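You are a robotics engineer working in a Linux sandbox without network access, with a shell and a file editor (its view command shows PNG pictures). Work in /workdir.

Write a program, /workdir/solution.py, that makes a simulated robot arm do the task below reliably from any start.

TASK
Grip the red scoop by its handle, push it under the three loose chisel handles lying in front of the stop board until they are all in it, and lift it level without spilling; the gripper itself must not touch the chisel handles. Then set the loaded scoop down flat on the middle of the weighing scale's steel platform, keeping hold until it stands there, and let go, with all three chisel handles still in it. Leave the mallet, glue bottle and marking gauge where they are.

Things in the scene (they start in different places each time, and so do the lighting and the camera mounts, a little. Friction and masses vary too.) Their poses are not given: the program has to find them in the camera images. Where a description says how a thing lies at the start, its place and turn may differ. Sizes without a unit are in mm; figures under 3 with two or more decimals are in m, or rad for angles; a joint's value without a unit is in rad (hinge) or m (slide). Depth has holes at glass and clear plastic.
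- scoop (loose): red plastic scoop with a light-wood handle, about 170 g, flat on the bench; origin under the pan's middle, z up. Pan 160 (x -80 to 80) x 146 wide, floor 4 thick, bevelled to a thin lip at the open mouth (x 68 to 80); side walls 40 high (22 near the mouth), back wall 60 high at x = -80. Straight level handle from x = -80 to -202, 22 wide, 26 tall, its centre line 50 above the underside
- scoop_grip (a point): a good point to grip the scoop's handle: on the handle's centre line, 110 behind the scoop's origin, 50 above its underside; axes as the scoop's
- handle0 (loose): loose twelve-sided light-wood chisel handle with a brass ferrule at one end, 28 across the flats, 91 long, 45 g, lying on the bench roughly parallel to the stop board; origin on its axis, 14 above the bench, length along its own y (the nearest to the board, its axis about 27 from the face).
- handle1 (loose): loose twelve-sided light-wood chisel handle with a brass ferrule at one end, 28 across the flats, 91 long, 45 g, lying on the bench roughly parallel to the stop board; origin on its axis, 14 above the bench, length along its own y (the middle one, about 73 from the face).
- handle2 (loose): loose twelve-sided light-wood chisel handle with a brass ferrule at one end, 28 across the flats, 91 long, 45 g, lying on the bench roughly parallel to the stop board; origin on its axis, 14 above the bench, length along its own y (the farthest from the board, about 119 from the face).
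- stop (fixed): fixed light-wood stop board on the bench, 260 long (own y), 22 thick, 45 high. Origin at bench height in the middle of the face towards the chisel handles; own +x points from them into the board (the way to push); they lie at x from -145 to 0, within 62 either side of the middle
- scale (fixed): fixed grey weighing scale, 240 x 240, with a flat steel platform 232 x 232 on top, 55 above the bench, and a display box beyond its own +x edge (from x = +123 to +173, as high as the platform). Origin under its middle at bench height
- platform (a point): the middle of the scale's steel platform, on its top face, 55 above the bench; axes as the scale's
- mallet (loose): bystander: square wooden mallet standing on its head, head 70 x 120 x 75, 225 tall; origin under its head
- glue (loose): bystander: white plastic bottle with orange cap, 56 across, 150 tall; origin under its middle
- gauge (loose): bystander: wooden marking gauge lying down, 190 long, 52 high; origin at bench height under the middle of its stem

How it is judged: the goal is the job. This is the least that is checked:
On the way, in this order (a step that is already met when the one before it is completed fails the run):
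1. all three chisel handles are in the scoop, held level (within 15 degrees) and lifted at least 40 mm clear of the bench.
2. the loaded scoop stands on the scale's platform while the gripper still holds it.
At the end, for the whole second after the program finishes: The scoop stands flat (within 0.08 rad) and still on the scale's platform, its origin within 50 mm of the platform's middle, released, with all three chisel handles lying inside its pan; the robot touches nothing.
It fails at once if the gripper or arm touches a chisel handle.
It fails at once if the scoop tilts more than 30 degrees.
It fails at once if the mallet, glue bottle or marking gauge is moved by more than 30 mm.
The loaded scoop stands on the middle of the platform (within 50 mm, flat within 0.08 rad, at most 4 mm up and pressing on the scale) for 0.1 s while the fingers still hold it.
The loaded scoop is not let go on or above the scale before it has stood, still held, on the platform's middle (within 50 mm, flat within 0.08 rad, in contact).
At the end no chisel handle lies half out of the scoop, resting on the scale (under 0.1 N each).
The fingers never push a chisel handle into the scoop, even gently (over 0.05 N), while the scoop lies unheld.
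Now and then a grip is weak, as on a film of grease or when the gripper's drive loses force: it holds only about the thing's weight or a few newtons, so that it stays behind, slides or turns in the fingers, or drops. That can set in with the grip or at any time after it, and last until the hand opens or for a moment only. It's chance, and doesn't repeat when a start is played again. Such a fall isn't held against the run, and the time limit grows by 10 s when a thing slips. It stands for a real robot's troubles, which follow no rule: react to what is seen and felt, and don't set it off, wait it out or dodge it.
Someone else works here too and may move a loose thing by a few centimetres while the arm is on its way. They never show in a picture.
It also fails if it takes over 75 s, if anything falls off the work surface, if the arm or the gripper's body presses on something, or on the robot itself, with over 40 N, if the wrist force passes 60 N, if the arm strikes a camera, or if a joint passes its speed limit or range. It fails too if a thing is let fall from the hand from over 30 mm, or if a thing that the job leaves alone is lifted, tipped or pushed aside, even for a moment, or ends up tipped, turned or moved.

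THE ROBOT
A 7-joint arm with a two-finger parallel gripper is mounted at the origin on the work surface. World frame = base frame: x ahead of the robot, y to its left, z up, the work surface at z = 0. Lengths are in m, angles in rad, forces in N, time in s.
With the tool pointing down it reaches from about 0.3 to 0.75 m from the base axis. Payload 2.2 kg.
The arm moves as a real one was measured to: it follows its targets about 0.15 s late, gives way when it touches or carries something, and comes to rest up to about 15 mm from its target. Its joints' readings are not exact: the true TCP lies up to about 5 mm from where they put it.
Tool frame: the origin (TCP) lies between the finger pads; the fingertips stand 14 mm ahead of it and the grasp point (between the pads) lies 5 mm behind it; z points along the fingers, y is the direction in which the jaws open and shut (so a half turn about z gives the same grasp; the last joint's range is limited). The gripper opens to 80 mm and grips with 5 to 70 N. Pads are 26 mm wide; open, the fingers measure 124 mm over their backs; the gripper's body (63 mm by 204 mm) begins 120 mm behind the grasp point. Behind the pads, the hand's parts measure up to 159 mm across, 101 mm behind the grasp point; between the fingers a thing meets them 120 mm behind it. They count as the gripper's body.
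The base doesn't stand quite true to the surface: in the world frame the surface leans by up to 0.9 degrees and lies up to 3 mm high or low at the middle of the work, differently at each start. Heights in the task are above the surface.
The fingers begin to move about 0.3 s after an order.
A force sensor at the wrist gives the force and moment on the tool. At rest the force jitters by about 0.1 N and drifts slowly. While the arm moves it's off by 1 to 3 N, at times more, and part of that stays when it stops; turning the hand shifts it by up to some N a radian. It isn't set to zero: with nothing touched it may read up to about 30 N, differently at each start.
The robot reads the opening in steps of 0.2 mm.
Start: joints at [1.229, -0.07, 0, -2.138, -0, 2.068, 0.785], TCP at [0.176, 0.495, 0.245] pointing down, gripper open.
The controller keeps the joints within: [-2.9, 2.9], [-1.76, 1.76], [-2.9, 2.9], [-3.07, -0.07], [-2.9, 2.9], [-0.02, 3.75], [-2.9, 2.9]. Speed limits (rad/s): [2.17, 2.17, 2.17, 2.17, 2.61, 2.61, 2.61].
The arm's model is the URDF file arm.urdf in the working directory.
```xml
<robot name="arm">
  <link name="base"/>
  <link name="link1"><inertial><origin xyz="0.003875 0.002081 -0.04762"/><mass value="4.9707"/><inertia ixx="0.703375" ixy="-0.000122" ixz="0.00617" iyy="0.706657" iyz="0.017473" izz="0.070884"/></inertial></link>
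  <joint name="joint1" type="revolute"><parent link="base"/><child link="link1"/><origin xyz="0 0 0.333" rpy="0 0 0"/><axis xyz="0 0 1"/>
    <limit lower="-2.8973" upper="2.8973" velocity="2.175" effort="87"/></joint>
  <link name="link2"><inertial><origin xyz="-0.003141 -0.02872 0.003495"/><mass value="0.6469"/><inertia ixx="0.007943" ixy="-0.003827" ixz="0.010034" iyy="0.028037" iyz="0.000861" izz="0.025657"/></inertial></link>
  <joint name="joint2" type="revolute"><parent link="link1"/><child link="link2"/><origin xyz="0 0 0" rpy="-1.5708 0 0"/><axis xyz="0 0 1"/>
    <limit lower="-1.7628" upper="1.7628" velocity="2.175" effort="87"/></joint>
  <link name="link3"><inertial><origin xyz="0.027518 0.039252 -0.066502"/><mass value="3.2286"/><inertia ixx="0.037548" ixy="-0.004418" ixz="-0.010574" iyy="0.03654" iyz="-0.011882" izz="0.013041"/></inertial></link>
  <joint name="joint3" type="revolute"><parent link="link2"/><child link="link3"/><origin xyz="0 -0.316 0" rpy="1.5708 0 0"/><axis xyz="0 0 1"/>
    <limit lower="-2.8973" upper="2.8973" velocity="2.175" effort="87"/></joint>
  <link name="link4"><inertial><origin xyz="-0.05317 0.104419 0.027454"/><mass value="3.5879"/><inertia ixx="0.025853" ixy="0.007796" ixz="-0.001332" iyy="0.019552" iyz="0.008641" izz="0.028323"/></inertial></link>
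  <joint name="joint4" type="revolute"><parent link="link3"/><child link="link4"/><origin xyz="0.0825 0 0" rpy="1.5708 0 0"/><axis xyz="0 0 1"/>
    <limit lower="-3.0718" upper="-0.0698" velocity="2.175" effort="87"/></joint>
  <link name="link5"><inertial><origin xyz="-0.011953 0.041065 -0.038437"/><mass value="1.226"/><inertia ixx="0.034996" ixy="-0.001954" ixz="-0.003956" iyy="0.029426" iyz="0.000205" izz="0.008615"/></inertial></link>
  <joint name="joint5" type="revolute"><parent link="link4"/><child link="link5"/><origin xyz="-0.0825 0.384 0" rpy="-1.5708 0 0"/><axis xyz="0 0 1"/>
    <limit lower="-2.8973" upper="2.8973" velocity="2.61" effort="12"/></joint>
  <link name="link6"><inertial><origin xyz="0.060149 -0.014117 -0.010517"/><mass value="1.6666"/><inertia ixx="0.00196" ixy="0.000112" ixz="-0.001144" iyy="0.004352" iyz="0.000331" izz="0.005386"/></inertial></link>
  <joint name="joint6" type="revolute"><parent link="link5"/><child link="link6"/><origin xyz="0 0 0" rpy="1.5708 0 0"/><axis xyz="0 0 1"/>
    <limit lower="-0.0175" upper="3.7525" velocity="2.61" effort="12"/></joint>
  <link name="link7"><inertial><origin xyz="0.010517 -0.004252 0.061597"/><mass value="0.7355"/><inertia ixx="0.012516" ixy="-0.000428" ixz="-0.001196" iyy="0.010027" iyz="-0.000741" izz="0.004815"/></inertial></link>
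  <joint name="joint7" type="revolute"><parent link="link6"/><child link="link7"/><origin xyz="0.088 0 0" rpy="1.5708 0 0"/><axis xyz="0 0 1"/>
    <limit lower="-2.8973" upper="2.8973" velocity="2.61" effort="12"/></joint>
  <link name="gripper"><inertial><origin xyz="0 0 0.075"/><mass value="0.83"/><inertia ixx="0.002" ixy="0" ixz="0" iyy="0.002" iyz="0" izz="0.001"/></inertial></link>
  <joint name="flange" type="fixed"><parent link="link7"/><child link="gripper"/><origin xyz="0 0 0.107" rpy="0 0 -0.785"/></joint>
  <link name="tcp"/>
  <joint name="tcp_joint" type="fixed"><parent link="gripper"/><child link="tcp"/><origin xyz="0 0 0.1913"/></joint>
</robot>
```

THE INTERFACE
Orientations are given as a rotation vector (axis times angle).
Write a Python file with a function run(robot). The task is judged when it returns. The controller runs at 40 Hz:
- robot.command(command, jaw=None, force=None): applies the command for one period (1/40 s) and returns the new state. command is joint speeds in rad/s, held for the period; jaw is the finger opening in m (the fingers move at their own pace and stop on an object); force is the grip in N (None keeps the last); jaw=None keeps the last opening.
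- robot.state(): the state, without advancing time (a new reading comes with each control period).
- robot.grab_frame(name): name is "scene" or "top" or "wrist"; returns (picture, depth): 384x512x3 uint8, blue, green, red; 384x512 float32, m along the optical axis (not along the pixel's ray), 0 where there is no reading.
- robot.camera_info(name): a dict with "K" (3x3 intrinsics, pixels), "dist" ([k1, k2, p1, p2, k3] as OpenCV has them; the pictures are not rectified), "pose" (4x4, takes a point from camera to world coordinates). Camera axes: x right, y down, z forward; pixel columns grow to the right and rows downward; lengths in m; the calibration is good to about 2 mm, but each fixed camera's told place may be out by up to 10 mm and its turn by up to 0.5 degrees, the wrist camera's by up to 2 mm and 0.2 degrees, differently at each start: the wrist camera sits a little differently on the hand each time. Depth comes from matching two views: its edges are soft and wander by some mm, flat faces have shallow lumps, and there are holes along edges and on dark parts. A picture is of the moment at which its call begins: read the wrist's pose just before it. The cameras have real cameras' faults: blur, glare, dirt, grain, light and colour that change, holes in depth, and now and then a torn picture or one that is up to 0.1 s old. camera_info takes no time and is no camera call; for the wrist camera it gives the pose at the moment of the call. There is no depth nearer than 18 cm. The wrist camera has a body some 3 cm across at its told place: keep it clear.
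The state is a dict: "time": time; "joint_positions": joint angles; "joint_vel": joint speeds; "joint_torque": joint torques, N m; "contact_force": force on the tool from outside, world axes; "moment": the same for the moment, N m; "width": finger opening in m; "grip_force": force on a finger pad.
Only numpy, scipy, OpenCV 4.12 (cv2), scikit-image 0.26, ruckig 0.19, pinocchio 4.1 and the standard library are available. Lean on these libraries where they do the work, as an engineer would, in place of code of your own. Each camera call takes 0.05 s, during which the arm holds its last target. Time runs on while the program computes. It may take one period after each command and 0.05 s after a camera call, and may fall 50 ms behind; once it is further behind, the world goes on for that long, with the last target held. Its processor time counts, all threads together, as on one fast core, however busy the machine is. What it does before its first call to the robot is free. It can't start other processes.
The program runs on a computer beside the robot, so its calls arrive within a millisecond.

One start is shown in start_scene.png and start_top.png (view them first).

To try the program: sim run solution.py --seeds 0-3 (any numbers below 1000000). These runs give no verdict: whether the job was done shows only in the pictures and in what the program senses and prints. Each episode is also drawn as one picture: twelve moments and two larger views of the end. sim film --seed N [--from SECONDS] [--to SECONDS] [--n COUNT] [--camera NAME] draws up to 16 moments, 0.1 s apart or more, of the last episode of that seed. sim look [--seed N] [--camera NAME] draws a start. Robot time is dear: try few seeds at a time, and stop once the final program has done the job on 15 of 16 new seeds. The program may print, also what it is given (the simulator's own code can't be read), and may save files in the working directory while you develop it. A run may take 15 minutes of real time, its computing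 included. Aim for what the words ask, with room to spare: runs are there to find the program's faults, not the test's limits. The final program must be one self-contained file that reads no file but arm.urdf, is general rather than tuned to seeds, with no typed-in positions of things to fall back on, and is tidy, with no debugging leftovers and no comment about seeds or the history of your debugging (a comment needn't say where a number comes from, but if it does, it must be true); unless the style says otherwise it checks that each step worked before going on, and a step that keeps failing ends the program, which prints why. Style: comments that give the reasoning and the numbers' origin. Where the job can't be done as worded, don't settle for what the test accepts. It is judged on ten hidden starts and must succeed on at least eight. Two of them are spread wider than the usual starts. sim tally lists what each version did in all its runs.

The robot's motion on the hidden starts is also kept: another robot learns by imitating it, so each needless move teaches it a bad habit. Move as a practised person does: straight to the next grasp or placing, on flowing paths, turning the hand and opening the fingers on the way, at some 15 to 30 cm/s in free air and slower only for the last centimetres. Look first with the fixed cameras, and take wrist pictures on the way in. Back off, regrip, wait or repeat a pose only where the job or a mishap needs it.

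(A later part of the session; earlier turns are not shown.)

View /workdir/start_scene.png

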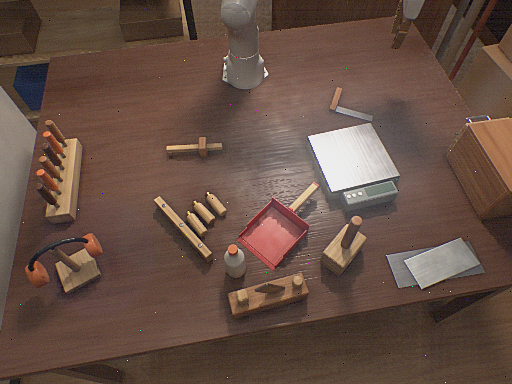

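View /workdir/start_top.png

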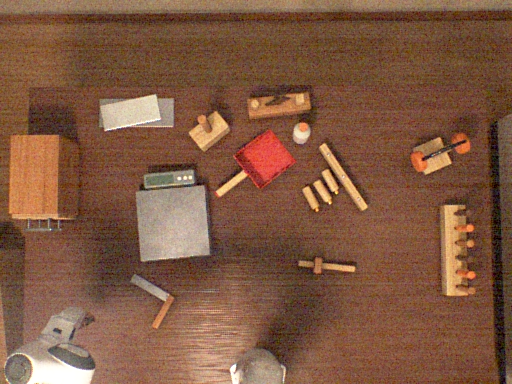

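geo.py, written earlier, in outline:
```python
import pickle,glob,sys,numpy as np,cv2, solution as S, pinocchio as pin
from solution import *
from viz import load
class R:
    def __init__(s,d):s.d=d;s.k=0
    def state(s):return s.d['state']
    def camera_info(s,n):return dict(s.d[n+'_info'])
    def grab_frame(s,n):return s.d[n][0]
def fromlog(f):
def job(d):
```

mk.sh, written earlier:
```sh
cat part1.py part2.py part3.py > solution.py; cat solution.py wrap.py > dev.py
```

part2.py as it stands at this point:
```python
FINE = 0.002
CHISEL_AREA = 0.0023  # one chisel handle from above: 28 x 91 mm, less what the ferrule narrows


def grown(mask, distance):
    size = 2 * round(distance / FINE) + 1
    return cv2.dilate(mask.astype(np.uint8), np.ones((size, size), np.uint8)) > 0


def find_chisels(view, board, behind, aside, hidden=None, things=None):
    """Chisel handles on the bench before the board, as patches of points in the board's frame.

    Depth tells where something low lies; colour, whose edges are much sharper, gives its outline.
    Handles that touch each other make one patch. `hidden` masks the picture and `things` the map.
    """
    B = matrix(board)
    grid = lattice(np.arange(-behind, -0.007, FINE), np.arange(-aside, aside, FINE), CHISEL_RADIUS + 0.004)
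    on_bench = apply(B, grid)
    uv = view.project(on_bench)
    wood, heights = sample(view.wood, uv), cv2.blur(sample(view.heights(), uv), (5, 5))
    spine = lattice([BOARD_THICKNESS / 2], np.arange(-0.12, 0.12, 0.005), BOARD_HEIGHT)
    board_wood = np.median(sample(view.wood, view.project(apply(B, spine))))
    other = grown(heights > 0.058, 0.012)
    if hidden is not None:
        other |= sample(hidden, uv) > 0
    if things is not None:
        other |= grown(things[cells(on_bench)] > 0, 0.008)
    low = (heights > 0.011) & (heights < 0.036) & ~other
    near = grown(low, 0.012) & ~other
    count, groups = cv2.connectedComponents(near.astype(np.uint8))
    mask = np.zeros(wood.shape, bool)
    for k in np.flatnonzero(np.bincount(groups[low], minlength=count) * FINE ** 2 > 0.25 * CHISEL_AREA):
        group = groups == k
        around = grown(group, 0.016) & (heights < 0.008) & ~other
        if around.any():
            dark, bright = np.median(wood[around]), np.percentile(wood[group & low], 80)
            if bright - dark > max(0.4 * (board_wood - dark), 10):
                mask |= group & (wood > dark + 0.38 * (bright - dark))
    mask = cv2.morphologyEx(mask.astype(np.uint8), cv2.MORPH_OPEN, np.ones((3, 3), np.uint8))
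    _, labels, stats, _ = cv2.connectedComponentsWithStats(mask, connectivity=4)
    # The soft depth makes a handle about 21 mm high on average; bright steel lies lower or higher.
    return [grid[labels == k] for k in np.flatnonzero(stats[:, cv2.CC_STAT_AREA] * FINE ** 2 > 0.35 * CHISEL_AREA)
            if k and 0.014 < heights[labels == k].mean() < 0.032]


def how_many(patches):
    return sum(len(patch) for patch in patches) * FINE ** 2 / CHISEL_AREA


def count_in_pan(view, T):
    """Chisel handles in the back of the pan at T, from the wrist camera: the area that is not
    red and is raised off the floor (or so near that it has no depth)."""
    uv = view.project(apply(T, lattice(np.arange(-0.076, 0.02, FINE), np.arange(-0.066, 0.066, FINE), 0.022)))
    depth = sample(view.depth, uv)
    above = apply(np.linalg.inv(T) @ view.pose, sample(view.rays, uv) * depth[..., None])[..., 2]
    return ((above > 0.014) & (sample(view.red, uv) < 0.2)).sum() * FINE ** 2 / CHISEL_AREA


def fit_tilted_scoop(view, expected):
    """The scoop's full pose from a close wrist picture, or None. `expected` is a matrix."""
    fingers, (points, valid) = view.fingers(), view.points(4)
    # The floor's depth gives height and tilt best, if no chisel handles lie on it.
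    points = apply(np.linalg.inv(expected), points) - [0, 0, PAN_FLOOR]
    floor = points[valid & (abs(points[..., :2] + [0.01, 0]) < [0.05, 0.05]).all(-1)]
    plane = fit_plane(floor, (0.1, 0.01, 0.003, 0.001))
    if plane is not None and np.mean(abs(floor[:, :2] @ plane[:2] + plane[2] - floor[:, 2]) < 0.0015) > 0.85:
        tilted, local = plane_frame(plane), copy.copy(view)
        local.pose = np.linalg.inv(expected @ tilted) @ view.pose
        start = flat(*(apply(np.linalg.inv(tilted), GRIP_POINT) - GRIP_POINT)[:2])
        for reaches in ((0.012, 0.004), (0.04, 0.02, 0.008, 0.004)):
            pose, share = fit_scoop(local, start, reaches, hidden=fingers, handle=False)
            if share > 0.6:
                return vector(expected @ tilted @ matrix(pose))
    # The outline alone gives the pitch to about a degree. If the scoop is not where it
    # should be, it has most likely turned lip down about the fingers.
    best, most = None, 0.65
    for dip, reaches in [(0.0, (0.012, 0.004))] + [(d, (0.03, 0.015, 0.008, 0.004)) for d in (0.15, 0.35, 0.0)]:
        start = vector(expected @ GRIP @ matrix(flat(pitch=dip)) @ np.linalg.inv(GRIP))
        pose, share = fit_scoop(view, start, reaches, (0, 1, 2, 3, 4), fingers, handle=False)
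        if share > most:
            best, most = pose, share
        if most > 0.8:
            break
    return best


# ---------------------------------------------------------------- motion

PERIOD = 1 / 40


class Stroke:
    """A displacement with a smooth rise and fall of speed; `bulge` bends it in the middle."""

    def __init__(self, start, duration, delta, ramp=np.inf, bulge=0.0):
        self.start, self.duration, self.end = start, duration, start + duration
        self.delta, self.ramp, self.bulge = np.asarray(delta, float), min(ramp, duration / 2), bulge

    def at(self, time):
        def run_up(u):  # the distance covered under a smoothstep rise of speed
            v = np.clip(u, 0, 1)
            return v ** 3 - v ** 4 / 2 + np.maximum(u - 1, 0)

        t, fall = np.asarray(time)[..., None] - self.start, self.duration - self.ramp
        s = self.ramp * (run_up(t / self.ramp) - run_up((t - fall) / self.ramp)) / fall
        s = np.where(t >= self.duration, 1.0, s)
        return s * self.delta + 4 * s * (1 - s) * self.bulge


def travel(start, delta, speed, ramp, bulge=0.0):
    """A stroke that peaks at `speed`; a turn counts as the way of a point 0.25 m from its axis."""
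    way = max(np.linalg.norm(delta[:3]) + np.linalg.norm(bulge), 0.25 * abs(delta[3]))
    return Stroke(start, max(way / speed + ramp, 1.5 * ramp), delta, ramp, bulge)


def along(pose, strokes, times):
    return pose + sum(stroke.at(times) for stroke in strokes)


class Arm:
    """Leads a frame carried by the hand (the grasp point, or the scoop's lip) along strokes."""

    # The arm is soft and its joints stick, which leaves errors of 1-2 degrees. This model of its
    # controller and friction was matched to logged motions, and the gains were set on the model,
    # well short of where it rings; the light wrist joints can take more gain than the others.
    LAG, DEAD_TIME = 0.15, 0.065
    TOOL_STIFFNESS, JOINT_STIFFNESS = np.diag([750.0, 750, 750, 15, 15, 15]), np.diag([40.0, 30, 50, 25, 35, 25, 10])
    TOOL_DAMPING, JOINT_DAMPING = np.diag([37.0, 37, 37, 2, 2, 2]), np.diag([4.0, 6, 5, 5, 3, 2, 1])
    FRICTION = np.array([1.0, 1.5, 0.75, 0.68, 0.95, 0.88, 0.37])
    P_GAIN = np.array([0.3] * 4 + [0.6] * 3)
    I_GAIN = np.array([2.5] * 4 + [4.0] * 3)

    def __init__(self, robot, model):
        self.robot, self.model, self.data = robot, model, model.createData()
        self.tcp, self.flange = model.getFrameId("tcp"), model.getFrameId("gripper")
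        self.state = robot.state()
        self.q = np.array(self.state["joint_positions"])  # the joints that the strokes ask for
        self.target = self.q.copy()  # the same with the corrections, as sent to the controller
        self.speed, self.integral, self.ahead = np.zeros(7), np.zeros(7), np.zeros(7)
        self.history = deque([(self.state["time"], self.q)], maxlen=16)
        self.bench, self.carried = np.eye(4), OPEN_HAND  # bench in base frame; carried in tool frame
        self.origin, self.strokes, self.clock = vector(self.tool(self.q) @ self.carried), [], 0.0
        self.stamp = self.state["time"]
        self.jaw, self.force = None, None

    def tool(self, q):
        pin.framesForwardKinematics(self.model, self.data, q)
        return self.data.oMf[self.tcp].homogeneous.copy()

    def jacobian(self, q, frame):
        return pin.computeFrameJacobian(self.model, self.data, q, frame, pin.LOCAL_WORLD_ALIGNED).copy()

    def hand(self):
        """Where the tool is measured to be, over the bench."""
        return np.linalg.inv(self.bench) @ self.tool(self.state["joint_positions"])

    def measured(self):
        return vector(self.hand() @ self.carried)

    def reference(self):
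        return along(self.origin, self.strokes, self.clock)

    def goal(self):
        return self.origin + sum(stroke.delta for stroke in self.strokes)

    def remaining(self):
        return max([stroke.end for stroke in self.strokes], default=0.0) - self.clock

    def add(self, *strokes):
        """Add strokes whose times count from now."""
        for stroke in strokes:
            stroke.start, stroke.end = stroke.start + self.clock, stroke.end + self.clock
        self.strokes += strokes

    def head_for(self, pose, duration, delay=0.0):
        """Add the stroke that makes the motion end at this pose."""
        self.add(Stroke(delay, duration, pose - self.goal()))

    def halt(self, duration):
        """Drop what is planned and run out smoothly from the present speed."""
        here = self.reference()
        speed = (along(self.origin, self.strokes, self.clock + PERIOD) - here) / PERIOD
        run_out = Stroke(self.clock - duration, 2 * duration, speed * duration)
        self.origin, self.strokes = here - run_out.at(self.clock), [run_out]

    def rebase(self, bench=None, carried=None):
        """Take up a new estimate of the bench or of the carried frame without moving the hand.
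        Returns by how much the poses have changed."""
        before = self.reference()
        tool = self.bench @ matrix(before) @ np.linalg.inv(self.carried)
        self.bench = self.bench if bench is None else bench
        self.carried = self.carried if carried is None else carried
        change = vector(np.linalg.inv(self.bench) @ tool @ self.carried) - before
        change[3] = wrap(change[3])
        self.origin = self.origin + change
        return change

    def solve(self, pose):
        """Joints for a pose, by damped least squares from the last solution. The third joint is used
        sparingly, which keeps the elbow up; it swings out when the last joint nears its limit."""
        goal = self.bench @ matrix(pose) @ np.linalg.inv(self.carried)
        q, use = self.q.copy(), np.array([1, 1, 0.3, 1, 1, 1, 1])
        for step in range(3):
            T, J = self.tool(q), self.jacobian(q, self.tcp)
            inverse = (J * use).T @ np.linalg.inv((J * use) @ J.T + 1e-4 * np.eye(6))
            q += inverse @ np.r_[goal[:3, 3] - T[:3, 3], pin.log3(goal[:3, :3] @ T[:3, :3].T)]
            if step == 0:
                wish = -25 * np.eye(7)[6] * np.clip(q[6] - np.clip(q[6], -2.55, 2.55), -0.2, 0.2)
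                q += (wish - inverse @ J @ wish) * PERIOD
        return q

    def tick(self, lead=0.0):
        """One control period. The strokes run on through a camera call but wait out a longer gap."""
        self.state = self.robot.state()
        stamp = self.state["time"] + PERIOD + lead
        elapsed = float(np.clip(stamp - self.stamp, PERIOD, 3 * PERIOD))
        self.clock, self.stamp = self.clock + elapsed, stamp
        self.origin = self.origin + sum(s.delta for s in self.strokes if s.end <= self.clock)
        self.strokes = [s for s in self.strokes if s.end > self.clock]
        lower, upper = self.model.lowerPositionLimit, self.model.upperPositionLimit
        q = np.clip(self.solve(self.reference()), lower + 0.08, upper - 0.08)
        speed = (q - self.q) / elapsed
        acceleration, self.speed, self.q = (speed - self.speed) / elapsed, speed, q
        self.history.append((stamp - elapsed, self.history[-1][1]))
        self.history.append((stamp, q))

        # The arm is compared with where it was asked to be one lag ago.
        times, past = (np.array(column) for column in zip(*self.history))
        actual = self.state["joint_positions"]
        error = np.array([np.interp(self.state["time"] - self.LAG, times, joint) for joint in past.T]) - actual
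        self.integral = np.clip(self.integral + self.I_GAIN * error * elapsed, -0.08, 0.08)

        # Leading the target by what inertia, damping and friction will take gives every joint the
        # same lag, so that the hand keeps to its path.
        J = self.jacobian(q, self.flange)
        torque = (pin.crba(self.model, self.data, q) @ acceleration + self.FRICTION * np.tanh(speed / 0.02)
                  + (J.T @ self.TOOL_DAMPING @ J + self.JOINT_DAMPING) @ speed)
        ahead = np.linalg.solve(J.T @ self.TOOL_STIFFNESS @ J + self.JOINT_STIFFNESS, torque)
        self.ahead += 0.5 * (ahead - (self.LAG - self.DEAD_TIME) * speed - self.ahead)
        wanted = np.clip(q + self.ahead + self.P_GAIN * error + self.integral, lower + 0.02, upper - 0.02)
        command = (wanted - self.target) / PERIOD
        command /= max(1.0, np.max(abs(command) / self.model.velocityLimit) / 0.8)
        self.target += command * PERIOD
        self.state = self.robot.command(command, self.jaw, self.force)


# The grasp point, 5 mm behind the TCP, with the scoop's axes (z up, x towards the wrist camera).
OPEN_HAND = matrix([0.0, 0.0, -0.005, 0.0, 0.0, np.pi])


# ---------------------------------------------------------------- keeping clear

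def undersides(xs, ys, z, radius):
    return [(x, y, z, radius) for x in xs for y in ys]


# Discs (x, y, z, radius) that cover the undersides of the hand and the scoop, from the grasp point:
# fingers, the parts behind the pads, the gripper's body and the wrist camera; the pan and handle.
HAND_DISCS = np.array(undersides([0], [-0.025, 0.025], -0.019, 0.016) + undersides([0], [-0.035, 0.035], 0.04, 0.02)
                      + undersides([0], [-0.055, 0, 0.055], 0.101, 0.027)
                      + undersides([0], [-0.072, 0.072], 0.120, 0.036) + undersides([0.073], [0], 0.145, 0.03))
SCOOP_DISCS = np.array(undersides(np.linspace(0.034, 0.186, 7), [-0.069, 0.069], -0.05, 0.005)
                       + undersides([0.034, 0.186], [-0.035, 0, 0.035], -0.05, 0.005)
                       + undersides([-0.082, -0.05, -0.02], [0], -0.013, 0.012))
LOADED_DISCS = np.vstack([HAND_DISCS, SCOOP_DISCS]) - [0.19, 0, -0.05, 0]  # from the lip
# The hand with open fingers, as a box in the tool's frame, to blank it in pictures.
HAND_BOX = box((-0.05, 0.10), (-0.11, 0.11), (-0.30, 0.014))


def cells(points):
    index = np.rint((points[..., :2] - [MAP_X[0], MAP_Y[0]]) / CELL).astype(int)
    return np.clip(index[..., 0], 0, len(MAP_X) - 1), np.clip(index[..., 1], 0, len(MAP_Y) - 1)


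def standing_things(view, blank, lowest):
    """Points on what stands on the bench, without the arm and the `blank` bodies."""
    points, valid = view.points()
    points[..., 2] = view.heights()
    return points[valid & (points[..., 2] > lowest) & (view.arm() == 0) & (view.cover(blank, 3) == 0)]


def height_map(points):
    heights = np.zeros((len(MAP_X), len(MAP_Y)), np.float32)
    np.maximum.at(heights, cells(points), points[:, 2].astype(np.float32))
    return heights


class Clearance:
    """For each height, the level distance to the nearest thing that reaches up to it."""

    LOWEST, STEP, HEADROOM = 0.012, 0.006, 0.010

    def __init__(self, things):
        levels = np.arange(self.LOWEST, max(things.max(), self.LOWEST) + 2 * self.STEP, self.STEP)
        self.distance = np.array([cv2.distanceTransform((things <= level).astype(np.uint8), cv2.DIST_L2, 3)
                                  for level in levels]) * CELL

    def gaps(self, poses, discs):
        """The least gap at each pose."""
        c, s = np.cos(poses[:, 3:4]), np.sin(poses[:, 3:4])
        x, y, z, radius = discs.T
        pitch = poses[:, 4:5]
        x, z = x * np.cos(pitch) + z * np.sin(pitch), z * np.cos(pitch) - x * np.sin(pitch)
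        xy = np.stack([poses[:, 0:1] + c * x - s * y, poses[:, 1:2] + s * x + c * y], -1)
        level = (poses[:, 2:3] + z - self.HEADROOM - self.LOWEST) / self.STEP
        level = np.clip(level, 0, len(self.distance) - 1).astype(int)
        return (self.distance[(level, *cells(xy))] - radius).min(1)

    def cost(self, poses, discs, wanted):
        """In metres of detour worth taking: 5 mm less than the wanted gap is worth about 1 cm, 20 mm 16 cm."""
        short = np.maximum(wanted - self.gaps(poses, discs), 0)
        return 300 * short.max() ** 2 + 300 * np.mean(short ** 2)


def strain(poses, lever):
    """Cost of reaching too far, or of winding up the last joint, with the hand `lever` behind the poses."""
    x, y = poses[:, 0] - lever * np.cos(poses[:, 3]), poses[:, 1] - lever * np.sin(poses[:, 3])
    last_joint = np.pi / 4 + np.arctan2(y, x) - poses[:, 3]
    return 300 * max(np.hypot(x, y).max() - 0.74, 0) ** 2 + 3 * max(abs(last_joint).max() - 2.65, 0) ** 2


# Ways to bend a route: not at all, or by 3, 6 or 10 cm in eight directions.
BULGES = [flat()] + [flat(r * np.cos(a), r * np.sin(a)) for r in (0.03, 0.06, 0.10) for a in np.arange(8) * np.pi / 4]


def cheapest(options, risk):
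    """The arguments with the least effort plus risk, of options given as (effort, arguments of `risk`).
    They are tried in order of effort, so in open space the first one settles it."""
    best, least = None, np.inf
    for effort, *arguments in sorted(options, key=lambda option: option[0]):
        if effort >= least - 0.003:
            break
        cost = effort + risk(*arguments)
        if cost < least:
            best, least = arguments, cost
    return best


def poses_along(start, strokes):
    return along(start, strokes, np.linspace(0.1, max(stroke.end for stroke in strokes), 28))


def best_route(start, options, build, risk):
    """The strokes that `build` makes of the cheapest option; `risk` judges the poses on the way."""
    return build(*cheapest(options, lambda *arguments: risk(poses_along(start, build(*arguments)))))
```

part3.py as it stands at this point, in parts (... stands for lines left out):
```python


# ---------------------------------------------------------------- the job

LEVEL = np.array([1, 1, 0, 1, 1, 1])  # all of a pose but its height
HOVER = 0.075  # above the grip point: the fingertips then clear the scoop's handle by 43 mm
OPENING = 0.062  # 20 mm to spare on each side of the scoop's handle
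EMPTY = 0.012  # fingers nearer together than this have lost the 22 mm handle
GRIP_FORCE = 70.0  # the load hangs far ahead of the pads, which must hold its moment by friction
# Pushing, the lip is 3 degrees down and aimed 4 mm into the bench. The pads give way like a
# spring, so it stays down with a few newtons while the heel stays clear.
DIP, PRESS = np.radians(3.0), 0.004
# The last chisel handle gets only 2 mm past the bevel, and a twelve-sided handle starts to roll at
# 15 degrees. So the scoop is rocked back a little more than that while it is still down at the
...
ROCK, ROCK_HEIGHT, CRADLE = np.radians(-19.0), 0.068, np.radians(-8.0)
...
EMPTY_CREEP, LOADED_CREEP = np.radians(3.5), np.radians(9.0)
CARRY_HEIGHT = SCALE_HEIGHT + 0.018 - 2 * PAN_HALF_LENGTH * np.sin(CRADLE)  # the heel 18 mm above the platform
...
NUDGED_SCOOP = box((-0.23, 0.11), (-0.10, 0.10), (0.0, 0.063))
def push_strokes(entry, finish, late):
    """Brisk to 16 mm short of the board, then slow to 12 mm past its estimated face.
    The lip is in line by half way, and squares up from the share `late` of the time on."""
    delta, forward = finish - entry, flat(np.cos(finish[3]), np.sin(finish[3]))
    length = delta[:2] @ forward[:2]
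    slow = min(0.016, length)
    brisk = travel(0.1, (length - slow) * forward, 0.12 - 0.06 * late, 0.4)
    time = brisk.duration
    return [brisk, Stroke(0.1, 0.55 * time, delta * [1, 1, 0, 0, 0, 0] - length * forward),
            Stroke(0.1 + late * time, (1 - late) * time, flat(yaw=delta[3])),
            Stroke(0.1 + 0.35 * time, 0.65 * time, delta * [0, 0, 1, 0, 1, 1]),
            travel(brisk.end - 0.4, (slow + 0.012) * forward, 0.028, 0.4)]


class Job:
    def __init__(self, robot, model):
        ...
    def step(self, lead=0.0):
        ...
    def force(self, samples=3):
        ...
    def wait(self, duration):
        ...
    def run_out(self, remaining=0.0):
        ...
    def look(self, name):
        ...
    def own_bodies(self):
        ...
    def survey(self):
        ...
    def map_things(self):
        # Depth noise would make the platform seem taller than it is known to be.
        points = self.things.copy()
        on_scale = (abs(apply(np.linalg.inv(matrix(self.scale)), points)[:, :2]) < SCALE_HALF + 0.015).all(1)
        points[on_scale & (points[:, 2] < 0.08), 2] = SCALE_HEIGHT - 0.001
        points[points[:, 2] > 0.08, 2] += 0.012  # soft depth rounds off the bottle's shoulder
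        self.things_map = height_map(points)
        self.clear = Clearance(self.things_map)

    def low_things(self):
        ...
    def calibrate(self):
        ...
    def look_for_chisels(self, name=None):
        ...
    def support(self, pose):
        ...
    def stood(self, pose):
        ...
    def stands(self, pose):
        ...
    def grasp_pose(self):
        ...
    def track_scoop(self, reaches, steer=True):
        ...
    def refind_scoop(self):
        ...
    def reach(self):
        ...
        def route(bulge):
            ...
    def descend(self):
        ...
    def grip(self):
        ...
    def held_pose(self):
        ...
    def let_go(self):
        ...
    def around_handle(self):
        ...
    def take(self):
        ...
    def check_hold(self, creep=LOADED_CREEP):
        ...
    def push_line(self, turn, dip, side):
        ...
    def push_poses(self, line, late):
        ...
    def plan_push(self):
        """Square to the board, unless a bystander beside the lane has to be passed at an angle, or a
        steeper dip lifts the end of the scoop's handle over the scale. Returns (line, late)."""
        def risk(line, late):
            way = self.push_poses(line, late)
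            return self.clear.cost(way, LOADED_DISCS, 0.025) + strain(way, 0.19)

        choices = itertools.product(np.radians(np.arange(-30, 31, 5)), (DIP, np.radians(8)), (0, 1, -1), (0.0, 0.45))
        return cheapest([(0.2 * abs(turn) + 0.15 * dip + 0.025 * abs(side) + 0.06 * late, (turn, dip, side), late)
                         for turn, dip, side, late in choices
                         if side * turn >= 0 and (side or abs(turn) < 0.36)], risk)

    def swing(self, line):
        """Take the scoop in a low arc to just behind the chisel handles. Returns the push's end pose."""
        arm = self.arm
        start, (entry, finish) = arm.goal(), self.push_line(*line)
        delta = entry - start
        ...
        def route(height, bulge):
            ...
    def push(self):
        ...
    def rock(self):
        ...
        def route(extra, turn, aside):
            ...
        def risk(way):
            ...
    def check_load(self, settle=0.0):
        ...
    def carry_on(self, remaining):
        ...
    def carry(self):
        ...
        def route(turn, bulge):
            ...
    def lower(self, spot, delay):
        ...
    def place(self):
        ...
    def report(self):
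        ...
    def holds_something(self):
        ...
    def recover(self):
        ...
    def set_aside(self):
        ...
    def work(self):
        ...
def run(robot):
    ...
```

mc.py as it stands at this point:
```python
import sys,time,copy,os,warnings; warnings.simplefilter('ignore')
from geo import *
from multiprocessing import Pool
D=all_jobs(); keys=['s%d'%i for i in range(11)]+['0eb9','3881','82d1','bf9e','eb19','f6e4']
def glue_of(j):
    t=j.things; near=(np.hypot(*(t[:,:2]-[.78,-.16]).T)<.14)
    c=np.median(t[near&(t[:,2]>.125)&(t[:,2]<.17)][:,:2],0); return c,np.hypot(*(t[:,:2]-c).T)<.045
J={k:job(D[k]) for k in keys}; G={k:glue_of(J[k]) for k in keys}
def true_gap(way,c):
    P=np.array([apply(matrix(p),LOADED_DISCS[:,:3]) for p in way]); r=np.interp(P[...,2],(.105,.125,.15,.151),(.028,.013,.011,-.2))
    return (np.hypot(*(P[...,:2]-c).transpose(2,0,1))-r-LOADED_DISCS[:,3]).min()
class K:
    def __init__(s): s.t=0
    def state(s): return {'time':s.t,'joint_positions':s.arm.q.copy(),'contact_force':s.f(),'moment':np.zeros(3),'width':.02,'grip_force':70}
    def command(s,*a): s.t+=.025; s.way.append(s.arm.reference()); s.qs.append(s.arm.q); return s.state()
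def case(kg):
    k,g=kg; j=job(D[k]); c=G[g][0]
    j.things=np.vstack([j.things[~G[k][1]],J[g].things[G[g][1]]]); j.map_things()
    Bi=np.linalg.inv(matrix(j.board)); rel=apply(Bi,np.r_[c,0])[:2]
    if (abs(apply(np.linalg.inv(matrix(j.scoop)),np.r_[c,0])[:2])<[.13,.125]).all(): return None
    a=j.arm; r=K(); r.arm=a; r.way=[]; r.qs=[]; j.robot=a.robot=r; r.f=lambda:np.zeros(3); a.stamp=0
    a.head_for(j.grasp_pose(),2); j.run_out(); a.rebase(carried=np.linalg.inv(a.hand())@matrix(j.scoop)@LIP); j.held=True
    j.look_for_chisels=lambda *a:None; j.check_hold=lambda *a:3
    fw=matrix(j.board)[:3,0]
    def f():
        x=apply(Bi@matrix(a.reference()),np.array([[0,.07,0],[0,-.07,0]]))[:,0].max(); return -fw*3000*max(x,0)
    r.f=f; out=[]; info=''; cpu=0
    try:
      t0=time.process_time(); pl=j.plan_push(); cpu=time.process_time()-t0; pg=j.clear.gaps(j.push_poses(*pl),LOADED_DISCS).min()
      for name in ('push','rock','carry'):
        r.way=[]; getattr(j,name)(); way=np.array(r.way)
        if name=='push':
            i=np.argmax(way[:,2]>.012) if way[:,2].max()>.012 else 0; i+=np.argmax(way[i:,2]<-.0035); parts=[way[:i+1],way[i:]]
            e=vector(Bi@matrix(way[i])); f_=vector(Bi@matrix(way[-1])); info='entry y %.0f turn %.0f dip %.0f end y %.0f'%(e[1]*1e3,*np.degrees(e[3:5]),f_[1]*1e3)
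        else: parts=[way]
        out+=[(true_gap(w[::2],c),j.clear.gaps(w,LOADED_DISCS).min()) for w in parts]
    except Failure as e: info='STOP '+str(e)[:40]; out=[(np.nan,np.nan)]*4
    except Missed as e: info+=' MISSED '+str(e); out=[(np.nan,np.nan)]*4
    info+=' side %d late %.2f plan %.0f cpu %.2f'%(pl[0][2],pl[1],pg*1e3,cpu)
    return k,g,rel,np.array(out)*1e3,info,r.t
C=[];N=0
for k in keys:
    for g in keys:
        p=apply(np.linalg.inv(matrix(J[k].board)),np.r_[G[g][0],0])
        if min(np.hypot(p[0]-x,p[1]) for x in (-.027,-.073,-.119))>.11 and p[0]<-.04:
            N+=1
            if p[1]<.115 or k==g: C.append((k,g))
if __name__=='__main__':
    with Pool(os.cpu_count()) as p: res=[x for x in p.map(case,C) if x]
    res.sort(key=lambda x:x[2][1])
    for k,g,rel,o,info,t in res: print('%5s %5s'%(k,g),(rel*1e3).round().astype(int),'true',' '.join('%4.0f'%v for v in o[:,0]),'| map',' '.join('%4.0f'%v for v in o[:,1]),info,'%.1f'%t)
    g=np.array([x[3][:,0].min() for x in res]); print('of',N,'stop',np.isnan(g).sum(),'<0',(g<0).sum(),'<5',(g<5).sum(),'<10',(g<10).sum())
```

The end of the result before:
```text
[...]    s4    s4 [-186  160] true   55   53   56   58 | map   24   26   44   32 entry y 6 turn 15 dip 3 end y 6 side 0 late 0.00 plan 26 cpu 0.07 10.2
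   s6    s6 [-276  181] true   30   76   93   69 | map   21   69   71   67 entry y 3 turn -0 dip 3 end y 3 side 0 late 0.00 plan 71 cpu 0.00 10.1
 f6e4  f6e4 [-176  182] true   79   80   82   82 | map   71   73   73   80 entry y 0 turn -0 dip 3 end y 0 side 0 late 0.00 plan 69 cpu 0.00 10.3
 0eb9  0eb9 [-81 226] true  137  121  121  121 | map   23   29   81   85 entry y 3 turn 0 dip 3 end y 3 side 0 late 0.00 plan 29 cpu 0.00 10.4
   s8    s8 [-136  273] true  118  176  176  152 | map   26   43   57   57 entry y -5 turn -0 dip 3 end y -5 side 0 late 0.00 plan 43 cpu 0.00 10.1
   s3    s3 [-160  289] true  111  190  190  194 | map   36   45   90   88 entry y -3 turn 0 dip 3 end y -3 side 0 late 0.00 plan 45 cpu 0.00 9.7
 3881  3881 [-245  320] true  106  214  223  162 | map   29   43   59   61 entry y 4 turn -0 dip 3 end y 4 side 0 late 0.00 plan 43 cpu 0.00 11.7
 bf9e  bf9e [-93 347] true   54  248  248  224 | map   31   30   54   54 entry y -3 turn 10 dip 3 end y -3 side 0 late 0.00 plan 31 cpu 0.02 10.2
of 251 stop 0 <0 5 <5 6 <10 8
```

```bash
cd /workdir && cat > fg.py <<'E'
from geo import *
log,fr=pickle.load(open('logs/eb19.pkl','rb'))
n,i,st,(im,dep)=[f for f in fr if f[0]=='wrist'][-5]
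d=m.createData(); pin.framesForwardKinematics(m,d,st['joint_positions']); T=d.oMf[m.getFrameId('tcp')].homogeneous@OPEN_HAND
v=View(im,dep,dict(i,pose=np.linalg.inv(T)@i['pose']),pixel_rays(i)); print(v.pose[:3,3],st['width'])
ys,zs=np.arange(-.09,.09,.0002),np.arange(.12,-.03,-.0002)
Y,Z=np.meshgrid(ys,zs); out=sample(im,v.project(np.dstack([np.full_like(Y,.013),Y,Z])))
for z in np.arange(-.02,.12,.02): r=int((.12-z)/.0002); cv2.line(out,(0,r),(900,r),(0,255,0)); cv2.putText(out,'%d'%round(z*1e3),(0,r),0,.5,(0,255,0))
for y in np.arange(-.08,.09,.02): c=int((y+.09)/.0002); cv2.line(out,(c,0),(c,750),(0,255,0)); cv2.putText(out,'%d'%round(y*1e3),(c,12),0,.5,(0,255,0))
sc=[f for f in fr if f[0]=='scene'][-1][3][0]
cv2.imwrite('m.png',out)
E
python3 fg.py; sim film --seed 209 --from 8.5 --to 10 --n 2 --camera scene
```

View /workdir/m.png

```text
[0.074 0.013 0.166] 0.019722
picture: /workdir/pics/part_3_209.png
```

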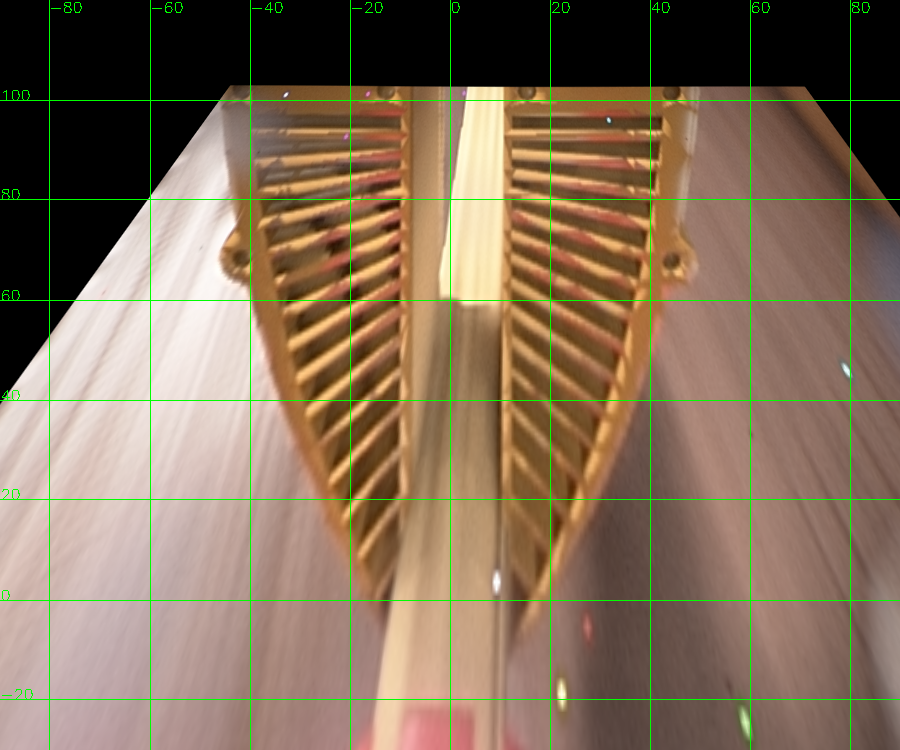

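```bash
cd /workdir && python3 - <<'E'
def between(f,a,b,new):
    s=open(f).read(); i=s.index(a); j=s.index(b,i) if b else len(s); open(f,'w').write(s[:i]+new+s[j:])
def sub(f,a,b):
    s=open(f).read(); assert s.count(a)==1,(f,a,s.count(a)); open(f,'w').write(s.replace(a,b))
between('part2.py','# Discs (x, y, z, radius)','SCOOP_DISCS =','''def hand_discs(opening):
    """Discs (x, y, z, radius), from the grasp point, that cover the undersides of the gripper's body, the
    wrist camera and the fingers. These thicken upwards; the steps were read off a wrist picture."""
    discs = undersides([0], [-0.072, 0, 0.072], 0.120, 0.036) + undersides([0.073], [0], 0.145, 0.03)
    for z, thickness in ((-0.019, 0.012), (0.010, 0.024), (0.035, 0.032), (0.060, 0.040)):
        y = opening / 2 + thickness - 0.013
        discs += undersides([0], [-y, y], z, 0.017)
    return np.array(discs)


OPENING = 0.062  # 20 mm to spare on each side of the scoop's handle
HAND_DISCS = hand_discs(OPENING)
# The same for the scoop's pan and handle.
''')
sub('part2.py','np.vstack([HAND_DISCS, SCOOP_DISCS])','np.vstack([hand_discs(0.020), SCOOP_DISCS])')
sub('part3.py',"OPENING = 0.062  # 20 mm to spare on each side of the scoop's handle\n","")
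E
sh mk.sh; python3 mc.py
```

```text
 eb19    s1 [-287    5] true    3  -22  -17   29 | map   -0  -12  -12   28 entry y -34 turn 30 dip 3 end y -12 side 1 late 0.45 plan -12 cpu 0.12 10.2
 eb19   s10 [-235   50] true   15    4    7   36 | map   18    4    6   38 entry y -34 turn 30 dip 8 end y -12 side 1 late 0.45 plan 6 cpu 0.11 10.2
 eb19    s0 [-268   54] true   25   25   25   25 | map   28   15   24   25 entry y -30 turn 25 dip 8 end y -12 side 1 late 0.45 plan 27 cpu 0.11 10.4
 82d1    s1 [-248   54] true   13   11   15   23 | map   13    9   10   24 entry y -24 turn 25 dip 3 end y -6 side 1 late 0.45 plan 10 cpu 0.12 10.0
 eb19  eb19 [-215   58] true   13   -3    2   33 | map   14   -0    2   33 entry y -34 turn 30 dip 3 end y -12 side 1 late 0.45 plan 2 cpu 0.12 10.2
 eb19    s6 [-272   62] true   22   22   32   32 | map   23   21   32   34 entry y -25 turn 20 dip 8 end y -12 side 1 late 0.45 plan 21 cpu 0.10 10.5
   s0    s8 [-325   64] true   19   24   43   44 | map   20   23   45   45 entry y -27 turn 15 dip 3 end y -4 side 1 late 0.00 plan 24 cpu 0.07 10.5
   s0   s10 [-350   66] true   21   21   61   61 | map   22   24   70   66 entry y -18 turn 10 dip 3 end y -4 side 1 late 0.00 plan 24 cpu 0.07 10.6
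   s4    s1 [-209   67] true   13   -5    3   34 | map    9   -5   -3   33 entry y -28 turn 30 dip 3 end y -6 side 1 late 0.45 plan -5 cpu 0.23 10.0
 eb19    s9 [-250   71] true   23    6   23   23 | map   28    5   25   26 entry y -25 turn 20 dip 8 end y -12 side 1 late 0.00 plan 9 cpu 0.16 10.2
   s0    s0 [-382   71] true   22   27   87   82 | map   22   34   83   78 entry y 0 turn 0 dip 8 end y 0 side 0 late 0.00 plan 34 cpu 0.00 10.8
   s0  eb19 [-330   74] true   20   19   54   56 | map   21   19   59   55 entry y -18 turn 10 dip 3 end y -4 side 1 late 0.00 plan 21 cpu 0.08 10.6
   s5    s1 [-211   75] true   14   -2    6   29 | map   11   -5    1   28 entry y -21 turn 30 dip 3 end y 0 side 1 late 0.45 plan -1 cpu 0.14 9.5
   s0    s6 [-386   79] true   21   26   95   91 | map   19   19   83   78 entry y 0 turn 0 dip 3 end y 0 side 0 late 0.00 plan 19 cpu 0.00 10.8
   s0    s2 [-311   80] true   24   19   51   52 | map   28   24   33   33 entry y -18 turn 10 dip 8 end y -4 side 1 late 0.00 plan 24 cpu 0.11 10.6
   s7    s8 [-267   82] true   18   15   31   30 | map   19   16   30   30 entry y -20 turn 10 dip 3 end y -6 side 1 late 0.45 plan 18 cpu 0.09 11.7
 eb19    s7 [-204   87] true   16    8   22   20 | map   18    9   22   21 entry y -21 turn 15 dip 3 end y -12 side 1 late 0.45 plan 9 cpu 0.14 10.7
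   s0  f6e4 [-316   87] true   31   31   55   56 | map   28   19   40   40 entry y 0 turn 20 dip 3 end y 0 side 0 late 0.00 plan 21 cpu 0.06 10.5
   s0    s9 [-364   88] true   25   26   84   84 | map   30   33   83   78 entry y 0 turn 0 dip 8 end y 0 side 0 late 0.00 plan 33 cpu 0.00 10.8
   s7  eb19 [-273   92] true   27   16   51   53 | map   24   18   17   17 entry y -20 turn 10 dip 3 end y -6 side 1 late 0.00 plan 19 cpu 0.09 11.4
 82d1    s0 [-215   94] true   17   12   27   21 | map   19   -7    3   28 entry y -14 turn 10 dip 8 end y -6 side 1 late 0.45 plan -6 cpu 0.13 10.4
 eb19    s3 [-256   95] true   38   25   46   46 | map   26   26   40   40 entry y -21 turn 15 dip 3 end y -12 side 1 late 0.00 plan 26 cpu 0.05 10.3
   s7    s2 [-255  100] true   24   19   53   73 | map   25   21   17   37 entry y -20 turn 10 dip 8 end y -6 side 1 late 0.00 plan 21 cpu 0.06 11.3
 eb19    s4 [-278  101] true   34   32   57   59 | map   26   26   16   17 entry y -1 turn 20 dip 3 end y -1 side 0 late 0.00 plan 26 cpu 0.05 10.3
   s0    s7 [-317  103] true   13   14   70   71 | map   14   16   44   44 entry y 0 turn 5 dip 3 end y 0 side 0 late 0.00 plan 18 cpu 0.02 10.7
 82d1    s6 [-216  103] true   18   10   35   24 | map   23    4   15   26 entry y -12 turn 5 dip 8 end y -6 side 1 late 0.00 plan 6 cpu 0.12 10.1
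 82d1    s9 [-193  105] true   11    9   22   20 | map   12   -3    2   24 entry y -6 turn 0 dip 3 end y -6 side 1 late 0.00 plan -3 cpu 0.25 10.3
   s7  f6e4 [-260  106] true   21   26   57   61 | map   20   24   17   25 entry y -20 turn 10 dip 8 end y -6 side 1 late 0.00 plan 25 cpu 0.06 11.4
   s4    s2 [-111  111] true   45   15   15   16 | map   26   16   19   19 entry y -12 turn 10 dip 3 end y -6 side 1 late 0.00 plan 16 cpu 0.09 10.2
 eb19  0eb9 [-201  111] true   40   25   36   38 | map   26   14   21   29 entry y -21 turn 15 dip 3 end y -12 side 1 late 0.00 plan 14 cpu 0.09 10.3
   s4    s0 [-183  112] true   25   17   22   23 | map   26    6    6   25 entry y -12 turn 10 dip 3 end y -6 side 1 late 0.00 plan 6 cpu 0.23 10.2
   s0    s3 [-370  112] true   31   44  105  106 | map   33   40   83   78 entry y 0 turn 0 dip 3 end y 0 side 0 late 0.00 plan 40 cpu 0.00 10.8
   s5    s0 [-176  114] true   12   12   15   17 | map   14   -1   -1   23 entry y 0 turn 0 dip 3 end y 0 side 1 late 0.00 plan -1 cpu 0.25 9.6
  s10    s1 [-223  115] true   29   21   49   28 | map   28   19   14   28 entry y -10 turn 5 dip 3 end y -4 side 1 late 0.00 plan 19 cpu 0.03 10.3
 eb19    s5 [-226  115] true   50   34   57   61 | map   26   26   24   39 entry y -21 turn 15 dip 3 end y -12 side 1 late 0.00 plan 26 cpu 0.12 10.3
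   s9    s9 [-143  119] true   23   21   22   19 | map   20   20   24   24 entry y -4 turn 0 dip 3 end y -4 side 1 late 0.00 plan 20 cpu 0.01 10.2
   s7    s7 [-263  122] true   24   24   62   66 | map   27   25   21   28 entry y 5 turn 5 dip 3 end y 5 side 0 late 0.00 plan 25 cpu 0.01 11.5
   s1    s1 [-79 122] true   62   22   22   22 | map   56   18   18   20 entry y -2 turn 0 dip 3 end y -2 side 0 late 0.00 plan 18 cpu 0.00 9.2
   s2    s2 [-128  133] true   28   25   25   25 | map   26   28   28   28 entry y 6 turn -0 dip 3 end y 6 side 0 late 0.00 plan 28 cpu 0.00 9.7
  s10   s10 [-158  136] true   32   32   32   32 | map   28   33   35   33 entry y 2 turn 0 dip 3 end y 2 side 0 late 0.00 plan 33 cpu 0.00 10.5
 82d1  82d1 [-149  146] true   46   45   45   45 | map   26   26   45   36 entry y -1 turn 5 dip 3 end y -1 side 0 late 0.00 plan 26 cpu 0.01 10.2
   s5    s5 [-115  156] true   56   46   46   45 | map   31   31   44   43 entry y 8 turn 0 dip 3 end y 8 side 0 late 0.00 plan 31 cpu 0.00 9.6
   s4    s4 [-186  160] true   55   53   56   58 | map   24   26   44   32 entry y 6 turn 15 dip 3 end y 6 side 0 late 0.00 plan 26 cpu 0.03 10.2
   s6    s6 [-276  181] true   30   76  112   69 | map   21   69   71   67 entry y 3 turn -0 dip 3 end y 3 side 0 late 0.00 plan 71 cpu 0.00 10.1
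 f6e4  f6e4 [-176  182] true   79   80   82   82 | map   71   73   73   80 entry y 0 turn -0 dip 3 end y 0 side 0 late 0.00 plan 69 cpu 0.00 10.3
 0eb9  0eb9 [-81 226] true  137  121  121  121 | map   25   29   81   85 entry y 3 turn 0 dip 3 end y 3 side 0 late 0.00 plan 29 cpu 0.00 10.4
   s8    s8 [-136  273] true  118  176  176  152 | map   26   43   57   57 entry y -5 turn -0 dip 3 end y -5 side 0 late 0.00 plan 43 cpu 0.00 10.1
   s3    s3 [-160  289] true  111  190  190  194 | map   36   45   90   88 entry y -3 turn 0 dip 3 end y -3 side 0 late 0.00 plan 45 cpu 0.00 9.7
 3881  3881 [-245  320] true  106  214  229  162 | map   29   43   59   61 entry y 4 turn -0 dip 3 end y 4 side 0 late 0.00 plan 43 cpu 0.00 11.7
 bf9e  bf9e [-93 347] true   54  248  248  224 | map   31   30   54   54 entry y -3 turn 10 dip 3 end y -3 side 0 late 0.00 plan 31 cpu 0.01 10.2
of 251 stop 0 <0 4 <5 5 <10 8
```

```bash
cd /workdir && python3 - <<'E'
def sub(f,a,b):
    s=open(f).read(); assert s.count(a)==1,(f,a,s.count(a)); open(f,'w').write(s.replace(a,b))
sub('part3.py',"points[points[:, 2] > 0.08, 2] += 0.012  # soft","points[abs(points[:, 2] - 0.10) < 0.02, 2] += 0.012  # soft")
sub('part2.py',"for stroke in strokes), 28))","for stroke in strokes), 40))")
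sub('part3.py',"0.12 - 0.06 * late","0.12 - 0.09 * late")
sub('part3.py',"""        choices = itertools.product(np.radians(np.arange(-30, 31, 5)), (DIP, np.radians(8)), (0, 1, -1), (0.0, 0.45))
        return cheapest([(0.2 * abs(turn) + 0.15 * dip + 0.025 * abs(side) + 0.06 * late, (turn, dip, side), late)
                         for turn, dip, side, late in choices
                         if side * turn >= 0 and (side or abs(turn) < 0.36)], risk)
""","""        # Beyond 20 degrees the mouth is only wide enough if it keeps close to the handles on its open side.
        lines = [(np.radians(turn), dip, side) for turn in range(-30, 31, 5) for dip in (DIP, np.radians(8))
                 for side in (0, 1, -1) if side * turn >= 0 and (side or abs(turn) <= 20)]
        return cheapest([(0.2 * abs(turn) + 0.15 * dip + 0.025 * abs(side) + 0.06 * late, (turn, dip, side), late)
                         for turn, dip, side in lines for late in ((0.0, 0.35, 0.6) if turn else (0.0,))], risk)
""")
sub('mc.py',"    return k,g,rel,np.array(out)*1e3,info,r.t","    v=abs(np.diff(r.qs[85:],axis=0))*40/m.velocityLimit; info+=' v %.2f'%v.max()\n    return k,g,rel,np.array(out)*1e3,info,r.t")
E
sh mk.sh; python3 mc.py | head -36 ; python3 mc.py | tail -1
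```

```text
 eb19    s1 [-287    5] true    3  -22  -17   29 | map   -0  -12  -12   28 entry y -34 turn 30 dip 3 end y -12 side 1 late 0.60 plan -12 cpu 0.27 v 0.42 10.7
 eb19   s10 [-235   50] true    8    4    5   23 | map    9    6    4   28 entry y -30 turn 25 dip 3 end y -12 side 1 late 0.60 plan 6 cpu 0.20 v 0.31 11.0
 eb19    s0 [-268   54] true   25   24   17   17 | map   28   27   20   20 entry y -30 turn 25 dip 3 end y -12 side 1 late 0.35 plan 27 cpu 0.15 v 0.31 10.4
 82d1    s1 [-248   54] true   13   13   14   33 | map   13   10   10   29 entry y -24 turn 25 dip 3 end y -6 side 1 late 0.60 plan 10 cpu 0.31 v 0.39 10.7
 eb19  eb19 [-215   58] true   13   -1    2   23 | map   14    2    2   24 entry y -34 turn 30 dip 3 end y -12 side 1 late 0.60 plan 2 cpu 0.16 v 0.40 10.8
 eb19    s6 [-272   62] true   21   21   24   24 | map   21   21   25   25 entry y -25 turn 20 dip 3 end y -12 side 1 late 0.35 plan 23 cpu 0.13 v 0.33 10.6
   s0    s8 [-325   64] true   28   24   43   44 | map   28   23   45   45 entry y -27 turn 15 dip 3 end y -4 side 1 late 0.00 plan 23 cpu 0.13 v 0.32 10.5
   s0   s10 [-350   66] true   21   21   61   61 | map   22   24   70   66 entry y -18 turn 10 dip 3 end y -4 side 1 late 0.00 plan 24 cpu 0.07 v 0.33 10.6
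   s4    s1 [-209   67] true   13   -2    3   34 | map    9   -5   -3   33 entry y -28 turn 30 dip 3 end y -6 side 1 late 0.60 plan -5 cpu 0.19 v 0.40 10.6
 eb19    s9 [-250   71] true   14   14   15   15 | map   18   18   18   18 entry y -21 turn 15 dip 3 end y -12 side 1 late 0.35 plan 18 cpu 0.11 v 0.34 10.7
   s0    s0 [-382   71] true   18   18   87   82 | map   22   24   83   78 entry y 0 turn 0 dip 3 end y 0 side 0 late 0.00 plan 24 cpu 0.00 v 0.40 10.8
   s0  eb19 [-330   74] true   20   19   54   56 | map   21   19   59   55 entry y -18 turn 10 dip 3 end y -4 side 1 late 0.00 plan 19 cpu 0.09 v 0.29 10.6
   s5    s1 [-211   75] true   14    1    5   22 | map   11   -1    1   23 entry y -21 turn 30 dip 3 end y 0 side 1 late 0.60 plan -1 cpu 0.34 v 0.41 10.1
   s0    s6 [-386   79] true   26   26   95   91 | map   27   27   83   78 entry y 0 turn 0 dip 3 end y 0 side 0 late 0.00 plan 27 cpu 0.00 v 0.40 10.8
   s0    s2 [-311   80] true   23   19   51   52 | map   27   24   55   55 entry y -18 turn 10 dip 3 end y -4 side 1 late 0.00 plan 24 cpu 0.04 v 0.29 10.6
   s7    s8 [-267   82] true   23   27   31   30 | map   24   24   30   30 entry y -24 turn 15 dip 3 end y -6 side 1 late 0.35 plan 24 cpu 0.10 v 0.36 11.7
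 eb19    s7 [-204   87] true   16    5   22   21 | map   18    9   22   23 entry y -21 turn 15 dip 3 end y -12 side 1 late 0.35 plan 9 cpu 0.35 v 0.34 10.8
   s0  f6e4 [-316   87] true   22   22   55   57 | map   23   19   50   50 entry y 0 turn 15 dip 3 end y 0 side 0 late 0.00 plan 21 cpu 0.04 v 0.29 10.5
   s0    s9 [-364   88] true   21   21   84   84 | map   18   18   83   78 entry y 0 turn 0 dip 3 end y 0 side 0 late 0.00 plan 18 cpu 0.00 v 0.30 10.8
   s7  eb19 [-273   92] true   27   16   41   41 | map   24   18   42   33 entry y -20 turn 10 dip 3 end y -6 side 1 late 0.00 plan 19 cpu 0.06 v 0.36 11.4
 82d1    s0 [-215   94] true   17   16   22   22 | map   19   19   26   26 entry y -14 turn 10 dip 3 end y -6 side 1 late 0.60 plan 19 cpu 0.14 v 0.37 11.0
 eb19    s3 [-256   95] true   21   18   29   29 | map   26   19   31   31 entry y -1 turn 20 dip 3 end y -1 side 0 late 0.00 plan 21 cpu 0.09 v 0.38 10.3
   s7    s2 [-255  100] true   24   19   38   37 | map   25   19   36   33 entry y -20 turn 10 dip 3 end y -6 side 1 late 0.00 plan 21 cpu 0.04 v 0.37 11.4
 eb19    s4 [-278  101] true   34   32   48   47 | map   26   26   53   53 entry y -1 turn 20 dip 3 end y -1 side 0 late 0.00 plan 26 cpu 0.06 v 0.38 10.3
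   s0    s7 [-317  103] true   27   27   70   72 | map   28   28   69   69 entry y 0 turn 10 dip 3 end y 0 side 0 late 0.00 plan 28 cpu 0.03 v 0.29 10.6
 82d1    s6 [-216  103] true   26   18   31   24 | map   26   19   31   26 entry y -14 turn 10 dip 3 end y -6 side 1 late 0.35 plan 19 cpu 0.17 v 0.37 10.3
 82d1    s9 [-193  105] true   19   11   22   22 | map   24   19   27   28 entry y -12 turn 5 dip 3 end y -6 side 1 late 0.35 plan 19 cpu 0.07 v 0.38 10.6
   s7  f6e4 [-260  106] true   31   26   46   45 | map   29   23   40   33 entry y -20 turn 10 dip 3 end y -6 side 1 late 0.00 plan 25 cpu 0.04 v 0.37 11.4
   s4    s2 [-111  111] true   45   15   15   16 | map   26   16   19   19 entry y -12 turn 10 dip 3 end y -6 side 1 late 0.00 plan 16 cpu 0.19 v 0.30 10.2
 eb19  0eb9 [-201  111] true   40   28   37   38 | map   26   19   28   33 entry y -21 turn 15 dip 3 end y -12 side 1 late 0.35 plan 21 cpu 0.12 v 0.34 10.7
   s4    s0 [-183  112] true   25   17   22   23 | map   26   19   28   26 entry y -12 turn 10 dip 3 end y -6 side 1 late 0.00 plan 19 cpu 0.05 v 0.30 10.2
   s0    s3 [-370  112] true   31   44  105  106 | map   33   40   83   78 entry y 0 turn 0 dip 3 end y 0 side 0 late 0.00 plan 40 cpu 0.00 v 0.29 10.8
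   s5    s0 [-176  114] true   12   12   15   17 | map   14   14   21   23 entry y 0 turn 0 dip 3 end y 0 side 1 late 0.00 plan 14 cpu 0.13 v 0.44 9.6
  s10    s1 [-223  115] true   29   21   41   28 | map   28   19   40   28 entry y -10 turn 5 dip 3 end y -4 side 1 late 0.00 plan 19 cpu 0.03 v 0.37 10.4
 eb19    s5 [-226  115] true   30   25   38   38 | map   26   19   37   39 entry y -1 turn 20 dip 3 end y -1 side 0 late 0.00 plan 21 cpu 0.07 v 0.38 10.3
   s9    s9 [-143  119] true   23   21   22   19 | map   20   20   24   24 entry y -4 turn 0 dip 3 end y -4 side 1 late 0.00 plan 20 cpu 0.01 v 0.32 10.2
of 251 stop 0 <0 3 <5 5 <10 6
```

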